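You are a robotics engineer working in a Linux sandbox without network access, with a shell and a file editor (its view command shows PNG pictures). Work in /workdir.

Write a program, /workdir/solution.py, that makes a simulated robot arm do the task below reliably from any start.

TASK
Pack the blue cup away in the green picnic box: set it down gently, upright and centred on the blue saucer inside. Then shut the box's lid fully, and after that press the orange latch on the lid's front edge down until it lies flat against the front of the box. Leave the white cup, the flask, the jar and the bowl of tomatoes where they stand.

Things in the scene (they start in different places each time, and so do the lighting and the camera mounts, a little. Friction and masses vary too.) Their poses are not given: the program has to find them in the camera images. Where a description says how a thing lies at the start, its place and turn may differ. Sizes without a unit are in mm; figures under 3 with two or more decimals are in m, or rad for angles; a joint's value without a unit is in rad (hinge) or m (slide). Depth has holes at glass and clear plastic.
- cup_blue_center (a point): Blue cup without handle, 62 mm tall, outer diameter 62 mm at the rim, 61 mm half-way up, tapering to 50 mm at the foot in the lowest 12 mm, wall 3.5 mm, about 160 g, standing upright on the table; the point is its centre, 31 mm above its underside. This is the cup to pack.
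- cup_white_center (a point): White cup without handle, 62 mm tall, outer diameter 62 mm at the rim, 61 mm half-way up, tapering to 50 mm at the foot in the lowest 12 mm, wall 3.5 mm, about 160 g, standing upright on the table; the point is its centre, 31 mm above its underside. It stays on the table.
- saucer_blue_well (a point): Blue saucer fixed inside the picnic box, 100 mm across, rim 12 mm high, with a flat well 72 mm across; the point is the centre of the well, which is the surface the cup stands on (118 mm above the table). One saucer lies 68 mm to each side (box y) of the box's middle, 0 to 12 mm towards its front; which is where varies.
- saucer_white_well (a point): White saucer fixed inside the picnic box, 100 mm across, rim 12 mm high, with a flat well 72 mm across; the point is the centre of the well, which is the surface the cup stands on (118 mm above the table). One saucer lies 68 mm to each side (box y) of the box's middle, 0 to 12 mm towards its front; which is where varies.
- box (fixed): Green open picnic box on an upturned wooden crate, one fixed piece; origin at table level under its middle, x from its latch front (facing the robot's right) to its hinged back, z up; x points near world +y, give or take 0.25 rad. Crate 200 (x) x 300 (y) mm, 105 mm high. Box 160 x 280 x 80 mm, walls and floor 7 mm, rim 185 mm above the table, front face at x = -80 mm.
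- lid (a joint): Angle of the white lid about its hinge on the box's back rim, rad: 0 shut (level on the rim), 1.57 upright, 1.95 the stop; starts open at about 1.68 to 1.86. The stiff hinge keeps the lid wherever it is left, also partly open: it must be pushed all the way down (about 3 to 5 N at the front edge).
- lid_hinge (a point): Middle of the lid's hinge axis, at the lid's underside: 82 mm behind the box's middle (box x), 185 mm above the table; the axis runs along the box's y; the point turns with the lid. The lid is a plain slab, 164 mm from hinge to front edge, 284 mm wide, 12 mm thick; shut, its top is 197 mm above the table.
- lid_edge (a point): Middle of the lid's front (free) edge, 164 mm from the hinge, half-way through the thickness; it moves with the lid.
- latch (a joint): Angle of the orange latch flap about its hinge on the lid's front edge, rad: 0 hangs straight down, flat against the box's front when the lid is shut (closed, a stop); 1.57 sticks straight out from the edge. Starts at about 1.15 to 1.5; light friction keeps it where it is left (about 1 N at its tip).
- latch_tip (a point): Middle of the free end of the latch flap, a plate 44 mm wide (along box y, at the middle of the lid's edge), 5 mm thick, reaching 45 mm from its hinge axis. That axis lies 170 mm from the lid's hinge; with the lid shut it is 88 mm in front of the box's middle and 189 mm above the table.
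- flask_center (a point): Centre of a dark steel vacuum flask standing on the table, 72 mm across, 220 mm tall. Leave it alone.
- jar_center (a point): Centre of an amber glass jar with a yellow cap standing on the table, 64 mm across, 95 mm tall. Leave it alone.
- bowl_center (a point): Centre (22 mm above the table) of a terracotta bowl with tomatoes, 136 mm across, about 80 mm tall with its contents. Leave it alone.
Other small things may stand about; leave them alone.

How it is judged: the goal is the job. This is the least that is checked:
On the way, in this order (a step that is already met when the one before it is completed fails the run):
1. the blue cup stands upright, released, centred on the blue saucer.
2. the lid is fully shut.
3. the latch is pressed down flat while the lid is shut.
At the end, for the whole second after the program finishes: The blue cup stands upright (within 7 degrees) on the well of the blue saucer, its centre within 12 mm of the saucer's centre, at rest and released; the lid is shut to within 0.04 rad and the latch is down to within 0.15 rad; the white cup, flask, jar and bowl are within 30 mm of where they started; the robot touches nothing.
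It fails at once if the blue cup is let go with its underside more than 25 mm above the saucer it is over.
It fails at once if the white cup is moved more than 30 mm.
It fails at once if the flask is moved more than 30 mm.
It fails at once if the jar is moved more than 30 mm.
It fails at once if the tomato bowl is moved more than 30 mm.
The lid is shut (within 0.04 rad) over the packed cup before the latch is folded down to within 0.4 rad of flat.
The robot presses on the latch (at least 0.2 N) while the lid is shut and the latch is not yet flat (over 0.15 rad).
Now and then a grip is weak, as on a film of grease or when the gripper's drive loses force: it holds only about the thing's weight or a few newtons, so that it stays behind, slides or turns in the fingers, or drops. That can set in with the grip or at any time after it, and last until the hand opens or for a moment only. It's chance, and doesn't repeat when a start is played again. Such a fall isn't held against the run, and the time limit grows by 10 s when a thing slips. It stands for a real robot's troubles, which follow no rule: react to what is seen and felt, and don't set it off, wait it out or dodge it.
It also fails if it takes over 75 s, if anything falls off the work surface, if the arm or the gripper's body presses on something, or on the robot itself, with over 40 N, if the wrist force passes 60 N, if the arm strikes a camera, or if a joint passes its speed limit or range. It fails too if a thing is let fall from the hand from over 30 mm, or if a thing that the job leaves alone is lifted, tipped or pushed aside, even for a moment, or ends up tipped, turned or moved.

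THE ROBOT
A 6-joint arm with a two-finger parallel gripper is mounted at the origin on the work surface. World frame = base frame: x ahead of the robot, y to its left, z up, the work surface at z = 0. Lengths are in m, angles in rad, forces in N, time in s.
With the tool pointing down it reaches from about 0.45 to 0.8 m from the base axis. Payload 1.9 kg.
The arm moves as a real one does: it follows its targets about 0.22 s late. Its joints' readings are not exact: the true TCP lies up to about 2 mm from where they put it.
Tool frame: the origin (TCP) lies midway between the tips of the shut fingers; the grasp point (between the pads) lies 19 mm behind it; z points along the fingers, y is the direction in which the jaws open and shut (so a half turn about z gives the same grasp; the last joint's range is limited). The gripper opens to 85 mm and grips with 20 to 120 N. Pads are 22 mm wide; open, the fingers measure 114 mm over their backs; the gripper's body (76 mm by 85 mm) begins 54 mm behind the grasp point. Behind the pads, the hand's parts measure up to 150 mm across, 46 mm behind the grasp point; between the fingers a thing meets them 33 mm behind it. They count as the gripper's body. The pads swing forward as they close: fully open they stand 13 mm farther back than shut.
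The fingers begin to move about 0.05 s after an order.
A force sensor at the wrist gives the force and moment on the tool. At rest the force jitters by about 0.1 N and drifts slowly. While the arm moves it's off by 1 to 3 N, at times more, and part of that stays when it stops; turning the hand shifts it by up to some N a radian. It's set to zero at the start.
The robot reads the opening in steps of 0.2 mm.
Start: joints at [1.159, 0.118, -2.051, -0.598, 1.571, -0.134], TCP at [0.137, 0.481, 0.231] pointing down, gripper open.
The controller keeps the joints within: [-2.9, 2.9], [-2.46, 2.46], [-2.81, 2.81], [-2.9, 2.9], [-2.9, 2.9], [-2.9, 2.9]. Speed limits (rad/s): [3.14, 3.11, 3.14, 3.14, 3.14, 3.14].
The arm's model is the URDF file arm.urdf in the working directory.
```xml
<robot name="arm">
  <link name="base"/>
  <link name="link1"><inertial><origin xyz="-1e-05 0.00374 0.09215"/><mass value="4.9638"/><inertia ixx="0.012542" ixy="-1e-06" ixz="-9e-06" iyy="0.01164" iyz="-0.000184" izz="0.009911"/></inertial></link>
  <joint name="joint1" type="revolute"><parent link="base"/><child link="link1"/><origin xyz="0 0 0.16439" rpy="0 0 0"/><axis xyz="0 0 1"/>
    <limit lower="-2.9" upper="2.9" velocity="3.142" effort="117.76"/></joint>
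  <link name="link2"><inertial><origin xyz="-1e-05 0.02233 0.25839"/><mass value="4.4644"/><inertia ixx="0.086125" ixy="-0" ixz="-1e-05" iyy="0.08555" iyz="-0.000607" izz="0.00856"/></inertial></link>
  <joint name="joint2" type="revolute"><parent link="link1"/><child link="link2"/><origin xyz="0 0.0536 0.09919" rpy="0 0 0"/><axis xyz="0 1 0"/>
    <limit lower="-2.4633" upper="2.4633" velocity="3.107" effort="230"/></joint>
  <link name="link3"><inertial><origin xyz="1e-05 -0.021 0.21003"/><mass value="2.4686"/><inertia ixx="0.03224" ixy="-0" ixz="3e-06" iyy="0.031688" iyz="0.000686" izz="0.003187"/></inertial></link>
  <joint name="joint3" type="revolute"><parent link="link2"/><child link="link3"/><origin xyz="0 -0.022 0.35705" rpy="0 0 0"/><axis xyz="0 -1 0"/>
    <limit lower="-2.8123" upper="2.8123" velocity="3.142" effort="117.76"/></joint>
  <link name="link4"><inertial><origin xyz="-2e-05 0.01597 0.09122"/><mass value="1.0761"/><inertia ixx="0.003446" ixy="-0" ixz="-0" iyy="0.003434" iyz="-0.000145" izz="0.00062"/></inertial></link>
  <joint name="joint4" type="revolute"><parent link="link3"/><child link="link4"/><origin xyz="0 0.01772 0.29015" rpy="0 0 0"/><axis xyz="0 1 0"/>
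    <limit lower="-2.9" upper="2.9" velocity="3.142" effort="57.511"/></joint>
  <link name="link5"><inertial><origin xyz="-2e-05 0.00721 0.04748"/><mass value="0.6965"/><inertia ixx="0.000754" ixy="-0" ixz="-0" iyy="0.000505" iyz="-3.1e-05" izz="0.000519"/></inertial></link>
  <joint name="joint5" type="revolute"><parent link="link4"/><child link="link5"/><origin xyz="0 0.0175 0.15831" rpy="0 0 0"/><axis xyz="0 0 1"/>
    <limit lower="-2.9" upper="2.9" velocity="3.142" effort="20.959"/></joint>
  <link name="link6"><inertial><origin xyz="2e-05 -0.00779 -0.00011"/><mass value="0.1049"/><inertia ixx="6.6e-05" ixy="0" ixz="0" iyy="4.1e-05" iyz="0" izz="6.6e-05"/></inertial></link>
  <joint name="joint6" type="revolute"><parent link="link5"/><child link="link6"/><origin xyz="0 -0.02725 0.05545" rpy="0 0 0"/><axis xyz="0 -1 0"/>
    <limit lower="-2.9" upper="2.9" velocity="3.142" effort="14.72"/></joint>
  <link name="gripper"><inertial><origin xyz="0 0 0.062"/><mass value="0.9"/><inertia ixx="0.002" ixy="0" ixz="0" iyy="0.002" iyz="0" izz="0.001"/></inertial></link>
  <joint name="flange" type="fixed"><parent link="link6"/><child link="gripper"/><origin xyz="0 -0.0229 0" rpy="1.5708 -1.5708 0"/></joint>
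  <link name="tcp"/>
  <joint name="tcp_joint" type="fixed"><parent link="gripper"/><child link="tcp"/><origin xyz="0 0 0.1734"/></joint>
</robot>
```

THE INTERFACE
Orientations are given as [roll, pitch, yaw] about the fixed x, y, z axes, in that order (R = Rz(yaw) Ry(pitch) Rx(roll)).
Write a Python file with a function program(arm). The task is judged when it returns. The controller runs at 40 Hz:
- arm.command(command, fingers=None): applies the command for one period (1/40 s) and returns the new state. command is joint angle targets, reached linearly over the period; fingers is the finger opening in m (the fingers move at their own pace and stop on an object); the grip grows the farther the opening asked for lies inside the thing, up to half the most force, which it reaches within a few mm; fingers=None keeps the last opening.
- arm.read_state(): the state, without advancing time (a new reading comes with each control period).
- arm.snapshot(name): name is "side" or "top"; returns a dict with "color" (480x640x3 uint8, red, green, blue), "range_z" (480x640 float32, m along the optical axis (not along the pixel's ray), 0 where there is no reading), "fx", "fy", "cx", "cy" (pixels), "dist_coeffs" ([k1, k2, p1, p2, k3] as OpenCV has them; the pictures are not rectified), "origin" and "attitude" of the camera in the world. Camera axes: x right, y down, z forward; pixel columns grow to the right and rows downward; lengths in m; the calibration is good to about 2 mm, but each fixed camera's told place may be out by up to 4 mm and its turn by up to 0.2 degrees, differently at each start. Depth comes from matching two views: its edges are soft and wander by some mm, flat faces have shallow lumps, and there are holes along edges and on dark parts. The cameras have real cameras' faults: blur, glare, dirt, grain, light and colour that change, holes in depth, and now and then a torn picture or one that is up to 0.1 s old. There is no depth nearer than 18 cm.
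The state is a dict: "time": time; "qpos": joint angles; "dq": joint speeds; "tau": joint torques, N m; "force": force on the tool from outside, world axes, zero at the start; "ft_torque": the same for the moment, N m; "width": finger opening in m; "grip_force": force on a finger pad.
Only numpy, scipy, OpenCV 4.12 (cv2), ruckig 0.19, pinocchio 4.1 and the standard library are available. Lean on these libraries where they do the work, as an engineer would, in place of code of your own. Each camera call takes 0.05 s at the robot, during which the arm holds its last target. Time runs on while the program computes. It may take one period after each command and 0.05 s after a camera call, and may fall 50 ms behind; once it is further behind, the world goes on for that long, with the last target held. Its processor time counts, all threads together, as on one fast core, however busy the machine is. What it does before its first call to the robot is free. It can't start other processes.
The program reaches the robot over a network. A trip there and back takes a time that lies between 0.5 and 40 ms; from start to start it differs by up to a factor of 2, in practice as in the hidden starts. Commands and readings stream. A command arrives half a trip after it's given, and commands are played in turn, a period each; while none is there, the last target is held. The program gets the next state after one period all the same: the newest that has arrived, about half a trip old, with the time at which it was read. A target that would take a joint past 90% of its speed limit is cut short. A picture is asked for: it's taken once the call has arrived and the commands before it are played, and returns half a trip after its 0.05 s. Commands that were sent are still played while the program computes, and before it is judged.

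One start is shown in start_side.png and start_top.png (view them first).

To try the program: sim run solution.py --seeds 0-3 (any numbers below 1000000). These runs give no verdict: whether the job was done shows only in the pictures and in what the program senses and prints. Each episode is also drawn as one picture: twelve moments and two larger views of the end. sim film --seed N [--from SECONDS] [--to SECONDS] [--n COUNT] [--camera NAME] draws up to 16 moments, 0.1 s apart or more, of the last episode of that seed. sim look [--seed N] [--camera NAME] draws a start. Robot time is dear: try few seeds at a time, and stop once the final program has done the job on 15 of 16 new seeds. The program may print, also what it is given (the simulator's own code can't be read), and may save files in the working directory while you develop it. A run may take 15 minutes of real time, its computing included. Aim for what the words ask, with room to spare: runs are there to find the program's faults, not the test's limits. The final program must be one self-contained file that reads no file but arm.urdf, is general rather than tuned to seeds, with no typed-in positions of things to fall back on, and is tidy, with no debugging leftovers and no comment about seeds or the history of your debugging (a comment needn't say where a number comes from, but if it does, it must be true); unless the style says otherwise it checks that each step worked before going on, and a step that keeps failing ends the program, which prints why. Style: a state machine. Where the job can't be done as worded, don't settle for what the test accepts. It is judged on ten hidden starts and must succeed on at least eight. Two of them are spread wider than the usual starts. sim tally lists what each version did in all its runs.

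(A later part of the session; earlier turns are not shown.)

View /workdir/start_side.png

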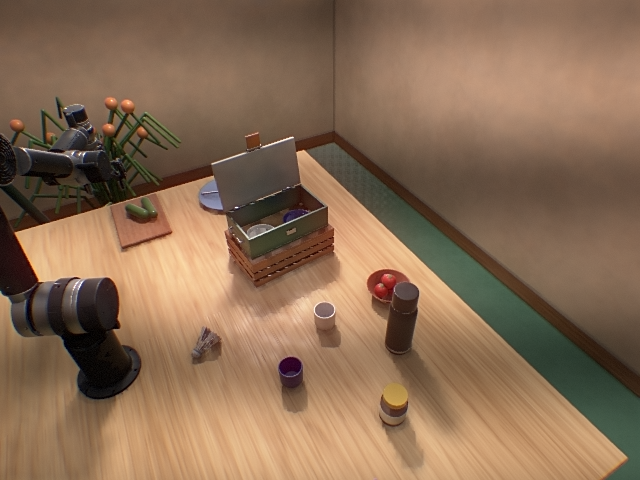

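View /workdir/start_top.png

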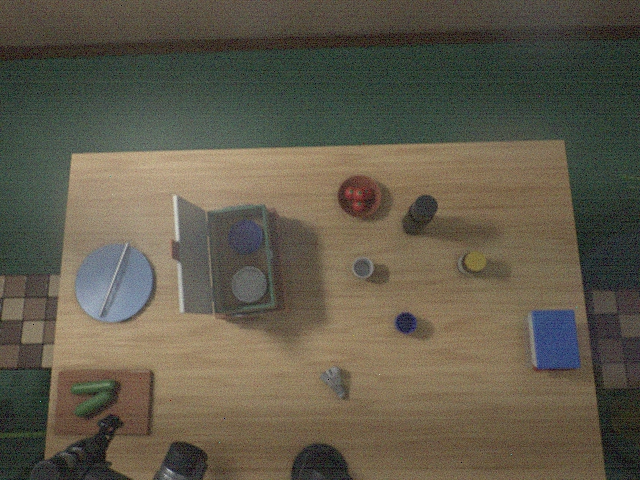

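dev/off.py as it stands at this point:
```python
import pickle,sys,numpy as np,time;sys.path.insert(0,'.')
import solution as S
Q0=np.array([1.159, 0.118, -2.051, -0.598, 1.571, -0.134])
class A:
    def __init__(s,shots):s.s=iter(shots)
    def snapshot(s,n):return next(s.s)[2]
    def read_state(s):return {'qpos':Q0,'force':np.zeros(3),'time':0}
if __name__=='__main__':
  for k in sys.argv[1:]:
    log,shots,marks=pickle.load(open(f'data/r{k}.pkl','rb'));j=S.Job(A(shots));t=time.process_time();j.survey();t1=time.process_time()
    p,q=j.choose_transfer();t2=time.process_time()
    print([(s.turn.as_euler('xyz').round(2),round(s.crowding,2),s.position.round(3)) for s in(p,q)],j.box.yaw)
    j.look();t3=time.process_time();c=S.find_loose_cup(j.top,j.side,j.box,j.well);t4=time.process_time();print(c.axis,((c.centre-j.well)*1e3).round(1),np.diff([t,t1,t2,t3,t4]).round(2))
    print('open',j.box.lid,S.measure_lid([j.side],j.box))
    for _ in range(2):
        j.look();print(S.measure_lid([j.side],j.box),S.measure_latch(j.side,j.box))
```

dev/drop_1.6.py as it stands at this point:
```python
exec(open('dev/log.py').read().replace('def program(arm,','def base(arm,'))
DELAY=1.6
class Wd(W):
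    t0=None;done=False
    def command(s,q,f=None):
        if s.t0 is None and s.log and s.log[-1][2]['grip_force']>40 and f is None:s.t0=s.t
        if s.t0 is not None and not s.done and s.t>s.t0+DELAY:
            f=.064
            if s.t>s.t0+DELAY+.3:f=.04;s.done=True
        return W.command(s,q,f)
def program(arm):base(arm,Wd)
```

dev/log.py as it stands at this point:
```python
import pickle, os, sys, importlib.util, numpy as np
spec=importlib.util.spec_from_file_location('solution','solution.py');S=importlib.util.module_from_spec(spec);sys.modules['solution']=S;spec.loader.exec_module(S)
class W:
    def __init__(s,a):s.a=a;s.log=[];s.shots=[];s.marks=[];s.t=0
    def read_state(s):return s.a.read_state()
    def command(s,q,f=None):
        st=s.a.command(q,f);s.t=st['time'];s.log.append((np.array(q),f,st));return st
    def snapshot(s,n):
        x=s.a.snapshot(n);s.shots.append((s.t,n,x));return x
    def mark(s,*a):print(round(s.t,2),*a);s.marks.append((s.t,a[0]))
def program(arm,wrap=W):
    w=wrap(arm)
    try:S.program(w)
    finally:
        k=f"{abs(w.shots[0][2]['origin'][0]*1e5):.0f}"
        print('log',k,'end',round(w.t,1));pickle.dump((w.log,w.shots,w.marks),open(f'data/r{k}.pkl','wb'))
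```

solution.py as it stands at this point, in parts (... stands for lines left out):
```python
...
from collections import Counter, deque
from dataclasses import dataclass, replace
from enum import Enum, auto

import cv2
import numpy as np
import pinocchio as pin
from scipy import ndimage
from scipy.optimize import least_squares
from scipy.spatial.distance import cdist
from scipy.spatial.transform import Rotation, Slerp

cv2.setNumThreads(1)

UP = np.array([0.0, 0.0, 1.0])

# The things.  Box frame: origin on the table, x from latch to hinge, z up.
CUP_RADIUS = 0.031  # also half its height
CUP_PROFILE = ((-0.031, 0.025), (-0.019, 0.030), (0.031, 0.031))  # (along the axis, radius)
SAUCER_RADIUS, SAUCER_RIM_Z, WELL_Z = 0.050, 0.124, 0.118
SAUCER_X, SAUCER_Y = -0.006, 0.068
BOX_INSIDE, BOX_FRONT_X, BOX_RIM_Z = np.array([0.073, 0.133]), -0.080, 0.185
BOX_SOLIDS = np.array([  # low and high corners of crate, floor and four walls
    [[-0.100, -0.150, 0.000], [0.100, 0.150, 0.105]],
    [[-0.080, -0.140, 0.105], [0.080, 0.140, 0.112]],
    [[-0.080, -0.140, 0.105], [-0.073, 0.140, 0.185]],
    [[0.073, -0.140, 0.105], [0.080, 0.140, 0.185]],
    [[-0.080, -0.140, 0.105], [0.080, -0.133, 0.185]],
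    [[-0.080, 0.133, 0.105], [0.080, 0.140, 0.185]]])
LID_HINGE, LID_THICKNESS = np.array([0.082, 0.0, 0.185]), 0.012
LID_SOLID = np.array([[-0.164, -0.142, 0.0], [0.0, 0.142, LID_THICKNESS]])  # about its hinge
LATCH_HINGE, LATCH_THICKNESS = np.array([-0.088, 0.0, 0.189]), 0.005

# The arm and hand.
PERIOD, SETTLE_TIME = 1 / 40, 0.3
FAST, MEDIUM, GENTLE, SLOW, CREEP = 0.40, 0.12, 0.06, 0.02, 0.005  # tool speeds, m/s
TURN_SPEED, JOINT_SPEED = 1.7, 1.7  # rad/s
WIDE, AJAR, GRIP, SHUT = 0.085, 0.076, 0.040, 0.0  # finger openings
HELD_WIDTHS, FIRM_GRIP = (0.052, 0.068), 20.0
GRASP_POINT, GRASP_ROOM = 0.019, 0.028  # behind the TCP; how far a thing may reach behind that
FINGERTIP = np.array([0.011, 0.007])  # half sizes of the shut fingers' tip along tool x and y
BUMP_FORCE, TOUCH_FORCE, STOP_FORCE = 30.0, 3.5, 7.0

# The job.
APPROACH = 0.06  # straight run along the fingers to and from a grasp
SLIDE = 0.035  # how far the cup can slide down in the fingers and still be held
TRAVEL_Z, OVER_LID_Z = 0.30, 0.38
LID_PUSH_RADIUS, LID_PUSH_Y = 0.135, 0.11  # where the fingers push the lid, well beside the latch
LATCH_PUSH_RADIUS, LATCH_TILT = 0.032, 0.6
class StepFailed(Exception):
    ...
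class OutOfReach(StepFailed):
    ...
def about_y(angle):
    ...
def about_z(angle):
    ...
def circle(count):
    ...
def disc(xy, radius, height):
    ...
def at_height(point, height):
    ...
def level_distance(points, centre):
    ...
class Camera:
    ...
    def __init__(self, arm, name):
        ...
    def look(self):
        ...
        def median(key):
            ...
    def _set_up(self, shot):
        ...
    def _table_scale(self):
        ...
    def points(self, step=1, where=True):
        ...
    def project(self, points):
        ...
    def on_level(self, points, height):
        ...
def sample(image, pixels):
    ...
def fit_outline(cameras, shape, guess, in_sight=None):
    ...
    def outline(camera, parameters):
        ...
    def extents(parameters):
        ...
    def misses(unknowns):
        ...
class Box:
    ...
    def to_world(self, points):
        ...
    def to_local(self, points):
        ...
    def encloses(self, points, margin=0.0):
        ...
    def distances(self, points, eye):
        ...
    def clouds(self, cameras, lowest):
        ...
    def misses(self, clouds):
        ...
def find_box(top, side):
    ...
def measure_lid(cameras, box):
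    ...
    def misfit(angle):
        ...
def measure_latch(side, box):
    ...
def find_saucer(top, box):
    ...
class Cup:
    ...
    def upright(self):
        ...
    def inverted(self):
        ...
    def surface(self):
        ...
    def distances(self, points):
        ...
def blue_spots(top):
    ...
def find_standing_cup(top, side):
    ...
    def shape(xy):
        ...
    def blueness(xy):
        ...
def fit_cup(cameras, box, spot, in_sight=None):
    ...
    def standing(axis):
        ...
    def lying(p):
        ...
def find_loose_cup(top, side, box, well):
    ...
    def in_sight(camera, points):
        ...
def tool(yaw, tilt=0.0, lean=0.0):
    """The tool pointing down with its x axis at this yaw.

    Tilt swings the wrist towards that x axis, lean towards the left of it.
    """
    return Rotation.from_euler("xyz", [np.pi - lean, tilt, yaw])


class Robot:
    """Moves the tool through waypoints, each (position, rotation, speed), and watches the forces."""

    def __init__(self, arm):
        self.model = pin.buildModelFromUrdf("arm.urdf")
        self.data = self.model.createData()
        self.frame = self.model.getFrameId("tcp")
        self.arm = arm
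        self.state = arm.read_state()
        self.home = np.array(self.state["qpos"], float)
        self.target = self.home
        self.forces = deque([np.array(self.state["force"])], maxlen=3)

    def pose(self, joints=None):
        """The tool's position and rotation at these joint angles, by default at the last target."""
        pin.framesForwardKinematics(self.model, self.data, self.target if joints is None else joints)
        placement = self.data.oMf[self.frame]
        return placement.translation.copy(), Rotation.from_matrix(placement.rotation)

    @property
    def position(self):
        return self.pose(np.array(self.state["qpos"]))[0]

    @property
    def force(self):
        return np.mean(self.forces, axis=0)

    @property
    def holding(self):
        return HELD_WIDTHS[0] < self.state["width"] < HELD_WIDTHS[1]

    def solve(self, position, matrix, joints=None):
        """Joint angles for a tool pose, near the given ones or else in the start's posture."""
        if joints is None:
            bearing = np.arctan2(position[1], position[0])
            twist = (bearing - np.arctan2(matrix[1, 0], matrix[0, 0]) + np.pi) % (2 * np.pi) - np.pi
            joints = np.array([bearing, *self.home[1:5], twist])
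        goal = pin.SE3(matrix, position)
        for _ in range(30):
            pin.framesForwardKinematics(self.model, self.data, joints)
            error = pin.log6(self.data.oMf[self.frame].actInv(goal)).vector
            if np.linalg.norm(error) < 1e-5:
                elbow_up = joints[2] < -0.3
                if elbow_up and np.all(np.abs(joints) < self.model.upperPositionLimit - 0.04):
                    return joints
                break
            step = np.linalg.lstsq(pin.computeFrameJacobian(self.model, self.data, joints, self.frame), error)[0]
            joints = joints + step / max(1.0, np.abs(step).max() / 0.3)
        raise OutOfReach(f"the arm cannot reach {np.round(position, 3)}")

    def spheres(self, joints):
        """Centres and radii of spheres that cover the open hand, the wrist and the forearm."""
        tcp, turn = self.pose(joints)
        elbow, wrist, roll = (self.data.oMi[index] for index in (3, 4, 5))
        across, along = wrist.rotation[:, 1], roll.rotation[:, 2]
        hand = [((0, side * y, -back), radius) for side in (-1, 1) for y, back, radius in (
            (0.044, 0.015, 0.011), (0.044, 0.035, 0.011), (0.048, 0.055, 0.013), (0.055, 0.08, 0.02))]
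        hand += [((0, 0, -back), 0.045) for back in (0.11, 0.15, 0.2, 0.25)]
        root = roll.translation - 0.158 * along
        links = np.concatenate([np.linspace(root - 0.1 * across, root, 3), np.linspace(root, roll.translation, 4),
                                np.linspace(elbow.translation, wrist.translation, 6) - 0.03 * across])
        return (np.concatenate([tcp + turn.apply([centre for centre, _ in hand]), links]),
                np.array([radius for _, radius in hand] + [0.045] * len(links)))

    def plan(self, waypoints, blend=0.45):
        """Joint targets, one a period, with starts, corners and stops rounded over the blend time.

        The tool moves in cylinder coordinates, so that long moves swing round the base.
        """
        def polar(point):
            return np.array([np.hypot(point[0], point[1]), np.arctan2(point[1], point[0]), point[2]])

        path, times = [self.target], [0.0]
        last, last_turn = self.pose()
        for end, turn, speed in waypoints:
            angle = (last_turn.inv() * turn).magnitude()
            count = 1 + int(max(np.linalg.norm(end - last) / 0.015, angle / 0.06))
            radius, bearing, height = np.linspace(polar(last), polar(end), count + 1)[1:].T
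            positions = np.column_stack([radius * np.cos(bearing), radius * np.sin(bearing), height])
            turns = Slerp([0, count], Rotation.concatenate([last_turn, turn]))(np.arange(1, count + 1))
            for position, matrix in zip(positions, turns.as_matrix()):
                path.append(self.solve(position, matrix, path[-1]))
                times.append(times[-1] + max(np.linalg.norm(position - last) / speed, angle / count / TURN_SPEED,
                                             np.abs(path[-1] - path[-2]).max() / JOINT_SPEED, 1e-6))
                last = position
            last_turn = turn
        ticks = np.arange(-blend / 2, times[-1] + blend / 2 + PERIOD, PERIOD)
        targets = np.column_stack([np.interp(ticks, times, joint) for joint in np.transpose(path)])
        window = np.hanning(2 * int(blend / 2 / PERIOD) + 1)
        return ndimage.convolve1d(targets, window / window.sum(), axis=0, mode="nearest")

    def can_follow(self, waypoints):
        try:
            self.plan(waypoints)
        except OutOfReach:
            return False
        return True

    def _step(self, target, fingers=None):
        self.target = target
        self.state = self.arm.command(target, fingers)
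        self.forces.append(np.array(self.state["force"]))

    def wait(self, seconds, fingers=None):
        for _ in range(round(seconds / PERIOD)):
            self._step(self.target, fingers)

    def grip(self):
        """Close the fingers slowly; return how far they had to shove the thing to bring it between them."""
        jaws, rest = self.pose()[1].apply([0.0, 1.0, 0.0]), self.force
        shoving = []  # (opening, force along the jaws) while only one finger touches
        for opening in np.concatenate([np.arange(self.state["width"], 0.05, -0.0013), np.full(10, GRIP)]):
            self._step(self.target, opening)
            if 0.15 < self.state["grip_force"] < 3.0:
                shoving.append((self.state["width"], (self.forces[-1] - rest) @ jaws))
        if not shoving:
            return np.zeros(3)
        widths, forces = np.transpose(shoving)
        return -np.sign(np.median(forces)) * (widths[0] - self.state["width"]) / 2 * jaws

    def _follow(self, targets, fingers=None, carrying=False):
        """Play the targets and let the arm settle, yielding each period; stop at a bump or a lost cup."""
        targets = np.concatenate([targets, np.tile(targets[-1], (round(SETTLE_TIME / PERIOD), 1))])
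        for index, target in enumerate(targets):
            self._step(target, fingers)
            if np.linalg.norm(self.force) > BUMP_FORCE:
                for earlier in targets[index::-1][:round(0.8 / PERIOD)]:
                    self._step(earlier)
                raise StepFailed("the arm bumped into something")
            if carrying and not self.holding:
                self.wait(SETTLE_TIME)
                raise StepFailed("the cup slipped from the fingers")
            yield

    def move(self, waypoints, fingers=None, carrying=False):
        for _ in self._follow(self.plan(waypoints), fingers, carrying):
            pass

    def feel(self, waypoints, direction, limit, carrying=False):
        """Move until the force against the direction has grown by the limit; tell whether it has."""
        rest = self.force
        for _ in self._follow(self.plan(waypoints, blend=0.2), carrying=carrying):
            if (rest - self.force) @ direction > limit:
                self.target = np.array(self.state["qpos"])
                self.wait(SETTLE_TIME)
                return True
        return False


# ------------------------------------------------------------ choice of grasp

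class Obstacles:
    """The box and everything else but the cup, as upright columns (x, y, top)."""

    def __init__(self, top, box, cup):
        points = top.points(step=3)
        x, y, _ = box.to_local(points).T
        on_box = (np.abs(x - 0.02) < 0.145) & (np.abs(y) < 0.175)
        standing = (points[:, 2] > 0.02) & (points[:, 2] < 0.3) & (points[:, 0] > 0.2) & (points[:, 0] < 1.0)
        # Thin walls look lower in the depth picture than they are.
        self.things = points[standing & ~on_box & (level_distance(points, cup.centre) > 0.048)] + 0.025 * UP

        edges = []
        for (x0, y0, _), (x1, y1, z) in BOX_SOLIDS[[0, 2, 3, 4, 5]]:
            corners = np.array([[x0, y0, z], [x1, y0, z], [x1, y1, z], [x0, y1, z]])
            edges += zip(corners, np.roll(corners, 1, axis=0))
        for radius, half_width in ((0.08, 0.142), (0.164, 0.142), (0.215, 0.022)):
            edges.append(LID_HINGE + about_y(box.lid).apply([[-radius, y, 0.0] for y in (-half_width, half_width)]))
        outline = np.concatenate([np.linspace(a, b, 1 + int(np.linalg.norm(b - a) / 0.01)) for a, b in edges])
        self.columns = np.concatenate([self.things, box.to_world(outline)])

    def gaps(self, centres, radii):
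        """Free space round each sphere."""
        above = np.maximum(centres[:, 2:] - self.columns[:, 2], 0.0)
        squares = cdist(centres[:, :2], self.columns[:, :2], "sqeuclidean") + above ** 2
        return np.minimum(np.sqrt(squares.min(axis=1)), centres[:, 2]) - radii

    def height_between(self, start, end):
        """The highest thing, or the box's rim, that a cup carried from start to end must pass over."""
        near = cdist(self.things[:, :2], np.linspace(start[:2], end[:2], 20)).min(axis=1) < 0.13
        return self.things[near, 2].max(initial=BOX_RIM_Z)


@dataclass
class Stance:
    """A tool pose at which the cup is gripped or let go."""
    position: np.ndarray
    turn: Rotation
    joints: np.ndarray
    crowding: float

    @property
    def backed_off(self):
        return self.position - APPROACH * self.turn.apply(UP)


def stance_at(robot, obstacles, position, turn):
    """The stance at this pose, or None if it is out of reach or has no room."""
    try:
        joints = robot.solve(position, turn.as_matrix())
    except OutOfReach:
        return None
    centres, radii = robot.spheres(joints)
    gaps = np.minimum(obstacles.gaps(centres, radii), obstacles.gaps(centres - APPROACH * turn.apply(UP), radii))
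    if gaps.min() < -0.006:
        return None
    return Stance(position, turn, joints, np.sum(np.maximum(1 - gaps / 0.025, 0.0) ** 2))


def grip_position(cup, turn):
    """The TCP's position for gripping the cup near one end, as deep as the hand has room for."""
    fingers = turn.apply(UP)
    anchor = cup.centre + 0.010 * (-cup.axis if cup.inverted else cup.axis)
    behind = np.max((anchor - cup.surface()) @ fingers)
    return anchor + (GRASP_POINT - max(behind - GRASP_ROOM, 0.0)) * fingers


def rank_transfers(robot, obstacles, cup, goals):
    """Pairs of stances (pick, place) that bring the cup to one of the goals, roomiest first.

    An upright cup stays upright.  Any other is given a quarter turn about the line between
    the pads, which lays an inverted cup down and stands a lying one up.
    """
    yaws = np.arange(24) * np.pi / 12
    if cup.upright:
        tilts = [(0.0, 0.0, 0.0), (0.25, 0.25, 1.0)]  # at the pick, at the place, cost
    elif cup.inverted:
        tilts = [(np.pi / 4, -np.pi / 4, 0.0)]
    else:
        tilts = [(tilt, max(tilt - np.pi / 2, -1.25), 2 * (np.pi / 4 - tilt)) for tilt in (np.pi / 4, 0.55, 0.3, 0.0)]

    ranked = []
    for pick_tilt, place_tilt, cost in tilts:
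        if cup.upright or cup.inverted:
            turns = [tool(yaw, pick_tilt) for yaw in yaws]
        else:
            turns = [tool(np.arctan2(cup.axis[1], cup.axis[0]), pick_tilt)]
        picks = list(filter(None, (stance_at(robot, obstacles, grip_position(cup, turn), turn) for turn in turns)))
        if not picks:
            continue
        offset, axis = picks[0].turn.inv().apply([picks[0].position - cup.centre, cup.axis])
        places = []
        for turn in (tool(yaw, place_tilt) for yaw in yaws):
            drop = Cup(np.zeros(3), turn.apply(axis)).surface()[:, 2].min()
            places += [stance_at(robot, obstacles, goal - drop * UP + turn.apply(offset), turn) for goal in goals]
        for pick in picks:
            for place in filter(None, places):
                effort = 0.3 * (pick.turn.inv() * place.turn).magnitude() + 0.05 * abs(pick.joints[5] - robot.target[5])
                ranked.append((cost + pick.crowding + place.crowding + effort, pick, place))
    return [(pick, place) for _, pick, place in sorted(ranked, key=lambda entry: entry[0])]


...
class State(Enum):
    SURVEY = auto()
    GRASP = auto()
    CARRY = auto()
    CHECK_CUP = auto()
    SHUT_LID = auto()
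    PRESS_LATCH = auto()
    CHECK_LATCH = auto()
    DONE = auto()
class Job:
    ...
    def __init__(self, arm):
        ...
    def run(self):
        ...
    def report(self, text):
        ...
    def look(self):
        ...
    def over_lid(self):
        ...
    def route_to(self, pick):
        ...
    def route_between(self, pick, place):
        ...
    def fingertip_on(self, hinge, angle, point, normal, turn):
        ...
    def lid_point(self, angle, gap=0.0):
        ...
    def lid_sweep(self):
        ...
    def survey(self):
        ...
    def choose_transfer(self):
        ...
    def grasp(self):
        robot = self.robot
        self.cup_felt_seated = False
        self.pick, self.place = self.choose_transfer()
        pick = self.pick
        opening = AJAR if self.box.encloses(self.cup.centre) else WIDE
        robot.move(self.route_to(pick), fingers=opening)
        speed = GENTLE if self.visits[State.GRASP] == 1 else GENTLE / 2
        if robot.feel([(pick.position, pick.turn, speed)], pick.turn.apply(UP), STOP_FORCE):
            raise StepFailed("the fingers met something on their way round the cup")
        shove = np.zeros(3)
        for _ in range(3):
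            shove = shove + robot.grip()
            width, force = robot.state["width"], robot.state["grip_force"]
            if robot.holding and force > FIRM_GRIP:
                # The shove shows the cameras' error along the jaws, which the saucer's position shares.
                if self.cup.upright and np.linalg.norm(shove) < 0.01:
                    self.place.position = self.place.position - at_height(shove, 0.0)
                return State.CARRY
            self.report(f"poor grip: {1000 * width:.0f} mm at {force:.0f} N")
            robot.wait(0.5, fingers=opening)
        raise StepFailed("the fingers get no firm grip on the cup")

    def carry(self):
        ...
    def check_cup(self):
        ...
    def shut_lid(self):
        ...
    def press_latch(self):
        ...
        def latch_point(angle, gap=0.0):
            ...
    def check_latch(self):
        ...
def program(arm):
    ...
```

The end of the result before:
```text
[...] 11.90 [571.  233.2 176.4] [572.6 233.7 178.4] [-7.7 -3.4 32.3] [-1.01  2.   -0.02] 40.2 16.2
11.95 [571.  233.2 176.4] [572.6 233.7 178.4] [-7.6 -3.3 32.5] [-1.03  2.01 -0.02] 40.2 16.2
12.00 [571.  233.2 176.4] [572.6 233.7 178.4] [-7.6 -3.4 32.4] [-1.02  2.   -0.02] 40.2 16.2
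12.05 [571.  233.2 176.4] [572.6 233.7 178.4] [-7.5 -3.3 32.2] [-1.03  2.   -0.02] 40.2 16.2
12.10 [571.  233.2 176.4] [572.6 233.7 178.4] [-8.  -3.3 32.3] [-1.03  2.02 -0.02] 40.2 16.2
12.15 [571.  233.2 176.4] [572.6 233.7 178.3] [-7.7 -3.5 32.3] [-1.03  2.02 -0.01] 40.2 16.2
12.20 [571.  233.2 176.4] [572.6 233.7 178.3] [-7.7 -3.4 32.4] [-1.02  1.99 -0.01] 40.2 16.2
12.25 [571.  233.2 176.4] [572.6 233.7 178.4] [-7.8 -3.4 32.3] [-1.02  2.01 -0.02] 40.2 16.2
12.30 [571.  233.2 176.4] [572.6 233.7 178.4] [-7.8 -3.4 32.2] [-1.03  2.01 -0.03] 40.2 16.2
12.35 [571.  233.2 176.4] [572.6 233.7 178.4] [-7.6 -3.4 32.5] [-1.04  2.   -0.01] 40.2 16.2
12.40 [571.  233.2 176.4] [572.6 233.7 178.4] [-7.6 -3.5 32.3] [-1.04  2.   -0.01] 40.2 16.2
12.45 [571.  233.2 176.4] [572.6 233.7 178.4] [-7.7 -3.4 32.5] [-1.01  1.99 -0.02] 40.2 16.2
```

```bash
cd /workdir; rm data/r35568.pkl data/r37858.pkl data/r34762.pkl data/r36265.pkl
python3 - <<'E'
s=open('dev/log.py').read()
s=s.replace("pickle.dump((w.log,w.shots,w.marks)","pickle.dump((w.log,w.shots[:27],w.marks)")
open('dev/log.py','w').write(s)
E
cat > dev/ly.py <<'E'
import sys;sys.path.insert(0,'dev')
from off import *
log,shots,marks=pickle.load(open(f'data/r35729.pkl','rb'));j=S.Job(A(shots));j.survey();r=j.robot
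r.target=r.plan(j.over_lid()[::-1][:1])[-1]
cup=S.Cup(np.array([.46,-.33,.031]),np.array([0,1.,0]))
for t in(.785,.3):
  for yaw in np.arange(8)*np.pi/4:
    cup.axis=np.array([np.cos(yaw),np.sin(yaw),0]);turn=S.tool(yaw,t);p=S.grip_position(cup,turn)
    try:q=r.solve(p,turn.as_matrix());print(t,round(yaw,2),p.round(3),q.round(2),(j.obstacles.gaps(*r.spheres(q))*1e3).round().astype(int))
    except S.OutOfReach as e:print(t,yaw,e)
E
python3 dev/ly.py
```

```text
  0.0 s  cup at [ 0.455 -0.222], saucer at [0.554 0.182]
0.785 0.0 [ 0.463 -0.33   0.024] [-0.58  0.95 -1.18  0.14  1.17 -0.44] [ 23  38  50  60  23  38  50  35  55  55  47  17 214 215 196 196 150 108
  69 373 350 335 323 268 214]
0.785 0.79 [ 0.462 -0.328  0.024] [-0.47  0.85 -1.8  -0.77  0.83 -1.14] [ 23  38  50  60  23  38  50  60  57  71  77 100 200 187 179 179 185 153
 118 391 343 296 253 216 186]
0.785 1.57 [ 0.46  -0.327  0.024] [-0.49  1.25 -2.06 -2.17  0.9  -2.22] [ 23  38  50  60  23  38  50  60  57  85 120 156  46  27  -8  -8  40  91
 113 282 226 170 116  66  25]
0.785 2.356194490192345 the arm cannot reach [ 0.458 -0.328  0.024]
0.785 3.14 [ 0.457 -0.33   0.024] [-0.98  1.32 -2.15 -2.4   2.2   2.32] [ 23  38  50  60  23  38  50  60  57  85 120 156  34  34  34  34  59  85
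 110 309 254 199 144  89  34]
0.785 3.93 [ 0.458 -0.332  0.024] [-1.03  0.82 -2.01 -1.02  2.33  1.24] [ 23  38  50  60  23  38  50  60  57  85 120 108 187 187 187 187 174 162
 150 443 398 352 297 242 187]
0.785 4.71 [ 0.46  -0.333  0.024] [-0.92  0.87 -1.36  0.01  2.02  0.5 ] [ 23  38  50  34  23  38  50  60  41  38  53  64 209 227 238 238 190 145
 103 422 398 377 333 280 229]
0.785 5.5 [ 0.462 -0.332  0.024] [-0.75  1.02 -0.96  0.37  1.6   0.02] [ 23  38  50  60  23  38  50  60  10 -12  -2  33 219 208 205 205 154 104
  56 369 360 358 308 256 208]
0.3 0.0 [ 0.467 -0.33   0.02 ] [-0.66  0.77 -1.76 -0.71  1.39 -0.64] [ 24  43  60  77  24  43  60  53  69  75  95 119 240 240 235 235 227 197
 152 422 379 338 301 272 240]
0.3 0.79 [ 0.465 -0.325  0.02 ] [-0.61  0.8  -1.96 -1.13  1.28 -1.39] [ 24  43  60  77  24  43  60  68  80 111 136 144 200 186 170 170 197 195
 191 412 361 311 265 222 185]
0.3 1.57 [ 0.46  -0.323  0.02 ] [-0.64  0.91 -2.13 -1.64  1.33 -2.23] [ 24  43  60  77  24  43  60  77  80 119 166 204 150 131 107 107 140 169
 179 387 332 278 225 175 130]
0.3 2.356194490192345 the arm cannot reach [ 0.455 -0.325  0.02 ]
0.3 3.14 [ 0.453 -0.33   0.02 ] [-0.84  0.92 -2.18 -1.74  1.79  2.33] [ 24  43  60  77  24  43  60  77  80 119 161 197 146 146 131 131 156 167
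 178 403 350 298 248 202 146]
0.3 3.93 [ 0.455 -0.335  0.02 ] [-0.87  0.79 -2.05 -1.23  1.87  1.48] [ 24  43  60  60  24  43  60  77  80 101 127 162 195 195 194 194 193 192
 185 435 385 338 293 250 195]
0.3 4.71 [ 0.46  -0.337  0.02 ] [-0.83  0.75 -1.82 -0.78  1.77  0.72] [ 24  43  60  59  24  43  60  77  62  66  89 124 236 236 236 236 225 193
 147 439 396 356 320 285 236]
0.3 5.5 [ 0.465 -0.335  0.02 ] [-0.75  0.76 -1.69 -0.59  1.58  0.04] [ 24  43  60  77  24  43  60  77  51  52  74 106 252 252 252 252 227 178
 133 429 389 353 322 297 252]
```

```bash
cd /workdir; cat > dev/ed.py <<'E'
s=open('solution.py').read()
def rep(a,b):
    global s
    assert s.count(a)==1,a
    s=s.replace(a,b)
def between(a,b,new):
    global s
    i=s.index(a);k=s.index(b,i);s=s[:i]+new+s[k:]
def save():open('solution.py','w').write(s)
E
python3 - <<'E'
exec(open('dev/ed.py').read())
rep("import Rotation, Slerp","import Rotation")
rep("0.085, 0.076, 0.040, 0.0 ","0.085, 0.076, 0.051, 0.0 ")
rep("(0.052, 0.068), 20.0","(0.055, 0.068), 30.0")
rep("0.019, 0.028 ","0.019, 0.031 ")
rep('np.arange(self.state["width"], 0.05, -0.0013)','np.arange(self.state["width"], GRIP, -0.0013)')
rep('''class Robot:''','''def swing_coordinates(position, turn):
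    """A tool pose as radius, bearing, height, lean, tilt and yaw from the bearing.

    A straight line in these swings round the base and never winds the last joint past a half turn.
    """
    roll, tilt, yaw = turn.as_euler("xyz")
    bearing = np.arctan2(position[1], position[0])
    lean, twist = (np.array([np.pi - roll, yaw - bearing]) + np.pi) % (2 * np.pi) - np.pi
    return np.array([np.hypot(*position[:2]), bearing, position[2], lean, tilt, twist])


class Robot:''')
rep('''    return Rotation.from_euler("xyz", [np.pi - lean, tilt, yaw])''','''    return Rotation.from_euler("xyz", np.transpose([np.pi - lean, tilt, yaw]))''')
between("    def solve(self","        goal = pin.SE3",'''    def solve(self, position, turn, joints=None):
        """Joint angles for a tool pose, near the given ones or else in the start's posture."""
        if joints is None:
            _, bearing, *_, twist = swing_coordinates(position, turn)
            joints = np.array([bearing, *self.home[1:5], -twist])
''')
rep("pin.SE3(matrix, position)","pin.SE3(turn.as_matrix(), position)")
between('        """Joint targets, one a period','        ticks = ','''        """Joint targets, one a period, with starts, corners and stops rounded over the blend time."""
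        path, times = [self.target], [0.0]
        last = self.pose()
        for *pose, speed in waypoints:
            start, end = swing_coordinates(*last), swing_coordinates(*pose)
            angle = np.linalg.norm((end - start)[3:])
            count = 1 + int(max(np.linalg.norm(pose[0] - last[0]) / 0.015, angle / 0.06))
            radius, bearing, height, lean, tilt, twist = np.linspace(start, end, count + 1)[1:].T
            positions = np.column_stack([radius * np.cos(bearing), radius * np.sin(bearing), height])
            for position, turn in zip(positions, tool(bearing + twist, tilt, lean)):
                path.append(self.solve(position, turn, path[-1]))
                times.append(times[-1] + max(np.linalg.norm(position - last[0]) / speed, angle / count / TURN_SPEED,
                                             np.abs(path[-1] - path[-2]).max() / JOINT_SPEED, 1e-6))
                last = position, turn
''')
rep('''        joints = robot.solve(position, turn.as_matrix())
''','''        joints = robot.solve(position, turn)
        robot.solve(at_height(position - APPROACH * turn.apply(UP), TRAVEL_Z), turn, joints)
''')
rep("anchor = cup.centre + 0.010 * (-cup.axis if cup.inverted else cup.axis)","anchor = cup.centre + cup.axis * (0.010 if cup.upright else -0.015 if cup.inverted else 0.015)")
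between("    yaws = np.arange(24)","        if not picks:",'''    yaws = np.arange(24) * np.pi / 12
    # Each way is: the yaws to try at the pick, the tilt there, the tilt at the place, its cost.
    if cup.upright:
        ways = [(yaws, 0.0, 0.0, 0.0), (yaws, 0.25, 0.25, 1.0), (yaws, -0.25, -0.25, 1.0)]
    elif cup.inverted:
        ways = [(yaws, sign * np.pi / 4, -sign * np.pi / 4, 0.0) for sign in (1, -1)]
    else:
        ways = [([np.arctan2(sign * cup.axis[1], sign * cup.axis[0])], sign * tilt, -sign * min(np.pi / 2 - tilt, 1.25),
                 2 * (np.pi / 4 - tilt)) for sign in (1, -1) for tilt in (np.pi / 4, 0.55, 0.3, 0.0)]

    ranked = []
    for pick_yaws, pick_tilt, place_tilt, cost in ways:
        turns = [tool(yaw, pick_tilt) for yaw in pick_yaws]
        picks = list(filter(None, (stance_at(robot, obstacles, grip_position(cup, turn), turn) for turn in turns)))
''')
rep('''                effort = 0.3 * (pick.turn.inv() * place.turn).magnitude() + 0.05 * abs(pick.joints[5] - robot.target[5])
''','''                # With the same yaw at both, the cameras' error across the jaws cancels.
                effort = 0.3 * abs(place.yaw - pick.yaw) + 0.05 * abs(pick.joints[5] - robot.target[5])
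''')
rep('''    @property
    def backed_off''','''    @property
    def yaw(self):
        """The hand's yaw as the joints wind it up."""
        return self.joints[0] - self.joints[5]

    @property
    def backed_off''')
rep('''        for index, target in enumerate(targets):
            self._step(target, fingers)
            if np.linalg.norm(self.force) > BUMP_FORCE:''','''        limit = max(BUMP_FORCE, np.linalg.norm(self.force) + STOP_FORCE)
        for index, target in enumerate(targets):
            self._step(target, fingers)
            if np.linalg.norm(self.force) > limit:''')
rep('''        if robot.feel([(pick.position, pick.turn, speed)], pick.turn.apply(UP), STOP_FORCE):
''','''        robot.feel([(pick.position, pick.turn, speed)], pick.turn.apply(UP), STOP_FORCE)
        if np.linalg.norm(robot.position - pick.position) > 0.007:
''')
save()
E
cat > dev/ly.py <<'E'
import sys;sys.path.insert(0,'dev')
from off import *
log,shots,marks=pickle.load(open(f'data/r35729.pkl','rb'));j=S.Job(A(shots));j.survey();r=j.robot
r.target=r.plan(j.over_lid()[::-1][:1])[-1]
def show(c,tag):
    j.cup=c;t=time.process_time()
    try:p,q=j.choose_transfer();o=[(s.turn.as_euler('xyz')[1:].round(2).tolist(),round(float(s.crowding),1),s.position.round(2).tolist()) for s in(p,q)]
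    except S.StepFailed as e:o='NONE'
    print(tag,o,round(time.process_time()-t,2))
for c in([.46,-.33,.031],[.58,-.02,.031],[.35,-.15,.031],j.well+[0,0,.031],j.box.to_world([0.02,-.09,.149])):
  print(np.round(c,2));c=np.array(c)
  show(S.Cup(c,S.UP),'up');show(S.Cup(c,-S.UP),'inv')
  for yaw in np.arange(8)*np.pi/4:show(S.Cup(c,np.array([np.cos(yaw),np.sin(yaw),0])),round(yaw,1))
E
OMP_NUM_THREADS=1 python3 dev/ly.py
```

```text
  0.0 s  cup at [ 0.455 -0.222], saucer at [0.554 0.182]
[ 0.46 -0.33  0.03]
up [([0.0, 0.52], 0.0, [0.46, -0.33, 0.02]), ([0.0, 0.52], 0.1, [0.55, 0.18, 0.14])] 0.08
inv [([-0.79, 0.0], 0.0, [0.47, -0.33, 0.03]), ([0.79, 0.0], 0.2, [0.46, -0.22, 0.02])] 0.09
0.0 [([0.55, 0.0], 0.1, [0.47, -0.33, 0.02]), ([-1.02, 0.26], 0.0, [0.47, -0.33, 0.04])] 0.17
0.8 [([0.79, 0.79], 0.1, [0.46, -0.33, 0.02]), ([-0.79, 0.79], 0.0, [0.46, -0.21, 0.03])] 0.22
1.6 [([0.55, 1.57], 0.1, [0.46, -0.32, 0.02]), ([-1.02, 1.31], 0.0, [0.46, -0.21, 0.04])] 0.17
2.4 [([-0.55, -0.79], 0.1, [0.46, -0.33, 0.02]), ([1.02, -1.57], 0.0, [0.46, -0.21, 0.04])] 0.1
3.1 [([-0.79, 0.0], 0.1, [0.46, -0.33, 0.02]), ([0.79, 0.0], 0.0, [0.44, -0.22, 0.03])] 0.23
3.9 [([-0.79, 0.79], 0.1, [0.46, -0.33, 0.02]), ([0.79, 1.05], 0.0, [0.45, -0.23, 0.03])] 0.23
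4.7 [([0.55, -1.57], 0.1, [0.46, -0.34, 0.02]), ([-1.02, -1.83], 0.0, [0.45, -0.23, 0.04])] 0.23
5.5 [([0.55, -0.79], 0.3, [0.46, -0.33, 0.02]), ([-1.02, 0.26], 0.0, [0.47, -0.33, 0.04])] 0.09
[ 0.58 -0.02  0.03]
up [([0.0, 0.52], 0.0, [0.58, -0.02, 0.02]), ([0.0, 0.52], 0.1, [0.55, 0.18, 0.14])] 0.08
inv [([-0.79, 1.05], 0.0, [0.59, -0.01, 0.03]), ([0.79, 1.05], 0.2, [0.46, -0.22, 0.02])] 0.09
0.0 [([0.3, 0.0], 0.2, [0.59, -0.02, 0.02]), ([-1.25, 0.52], 0.0, [0.47, -0.21, 0.04])] 0.06
0.8 [([0.3, 0.79], 0.2, [0.59, -0.01, 0.02]), ([-1.25, 0.52], 0.0, [0.47, -0.21, 0.04])] 0.12
1.6 [([0.0, 1.57], 0.3, [0.58, -0.01, 0.01]), ([-1.25, 1.05], 0.0, [0.47, -0.2, 0.05])] 0.12
2.4 [([0.3, 2.36], 0.3, [0.57, -0.01, 0.02]), ([-1.25, 1.31], 0.0, [0.46, -0.21, 0.04])] 0.18
3.1 [([-0.3, 0.0], 0.1, [0.57, -0.02, 0.02]), ([1.25, 0.79], 0.1, [0.44, -0.23, 0.04])] 0.07
3.9 [([-0.55, 0.79], 0.1, [0.58, -0.02, 0.02]), ([1.02, 1.05], 0.0, [0.45, -0.23, 0.04])] 0.18
4.7 [([-0.79, 1.57], 0.1, [0.58, -0.02, 0.02]), ([0.79, 1.31], 0.0, [0.45, -0.23, 0.03])] 0.23
5.5 [([0.55, -0.79], 0.1, [0.58, -0.02, 0.02]), ([-1.02, -1.83], 0.0, [0.45, -0.23, 0.04])] 0.18
[ 0.35 -0.15  0.03]
up [([0.0, 0.52], 0.0, [0.35, -0.15, 0.02]), ([0.0, 0.52], 0.1, [0.55, 0.18, 0.14])] 0.09
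inv [([0.79, 0.26], 0.0, [0.34, -0.15, 0.03]), ([-0.79, 0.26], 0.2, [0.45, -0.22, 0.02])] 0.08
0.0 [([0.79, 0.0], 0.1, [0.35, -0.15, 0.02]), ([-0.79, 0.0], 0.0, [0.47, -0.22, 0.03])] 0.18
0.8 [([0.79, 0.79], 0.1, [0.35, -0.15, 0.02]), ([-0.79, 0.52], 0.0, [0.47, -0.22, 0.03])] 0.2
1.6 NONE 0.29
2.4 [([0.0, -0.79], 0.3, [0.34, -0.14, 0.01]), ([1.25, -1.05], 0.0, [0.34, -0.13, 0.05])] 0.04
3.1 [([0.0, 0.0], 0.3, [0.34, -0.15, 0.01]), ([1.25, 0.52], 0.0, [0.33, -0.16, 0.05])] 0.06
3.9 [([-0.79, 0.79], 0.1, [0.35, -0.15, 0.02]), ([0.79, 1.05], 0.0, [0.34, -0.16, 0.03])] 0.21
4.7 [([0.79, -1.57], 0.1, [0.35, -0.15, 0.02]), ([-0.79, -1.83], 0.0, [0.45, -0.23, 0.03])] 0.22
5.5 [([0.79, -0.79], 0.1, [0.35, -0.15, 0.02]), ([-0.79, 0.0], 0.0, [0.47, -0.22, 0.03])] 0.1
[0.55 0.18 0.15]
up [([0.0, 0.52], 0.1, [0.55, 0.18, 0.14]), ([0.0, 0.52], 0.1, [0.55, 0.18, 0.14])] 0.08
inv [([-0.79, 1.83], 2.6, [0.55, 0.2, 0.15]), ([0.79, 1.31], 0.2, [0.46, -0.22, 0.02])] 0.06
0.0 [([0.3, 0.0], 1.2, [0.56, 0.18, 0.13]), ([-1.25, 0.52], 0.0, [0.47, -0.21, 0.04])] 0.04
0.8 [([0.0, 0.79], 0.2, [0.56, 0.19, 0.13]), ([-1.25, 0.79], 0.0, [0.47, -0.21, 0.05])] 0.07
1.6 [([0.0, 1.57], 2.8, [0.55, 0.2, 0.13]), ([-1.25, 1.05], 0.0, [0.47, -0.2, 0.05])] 0.04
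2.4 [([0.0, 2.36], 1.1, [0.54, 0.19, 0.13]), ([-1.25, 1.31], 0.0, [0.46, -0.2, 0.05])] 0.07
3.1 [([0.0, 0.0], 1.9, [0.54, 0.18, 0.13]), ([1.25, 0.79], 0.0, [0.44, -0.24, 0.05])] 0.06
3.9 [([0.0, 0.79], 2.8, [0.54, 0.17, 0.13]), ([1.25, 1.05], 0.0, [0.44, -0.24, 0.05])] 0.07
4.7 [([-0.3, 1.57], 1.5, [0.55, 0.17, 0.13]), ([1.25, 1.05], 0.0, [0.45, -0.23, 0.04])] 0.09
5.5 [([0.0, -0.79], 1.6, [0.56, 0.17, 0.13]), ([-1.25, 0.52], 0.0, [0.47, -0.21, 0.05])] 0.1
[0.72 0.18 0.15]
up [([0.0, 2.36], 2.4, [0.72, 0.18, 0.14]), ([0.0, 2.36], 0.2, [0.55, 0.18, 0.14])] 0.08
inv [([-0.79, 0.79], 4.3, [0.73, 0.18, 0.15]), ([0.79, 0.79], 0.2, [0.46, -0.22, 0.02])] 0.06
0.0 NONE 0.0
0.8 NONE 0.01
1.6 NONE 0.01
2.4 NONE 0.0
3.1 [([-0.55, 0.0], 3.7, [0.71, 0.18, 0.14]), ([1.02, 0.52], 0.0, [0.44, -0.23, 0.04])] 0.06
3.9 [([-0.55, 0.79], 2.0, [0.71, 0.17, 0.14]), ([1.02, 1.05], 0.0, [0.45, -0.23, 0.04])] 0.12
4.7 NONE 0.0
5.5 NONE 0.01
```

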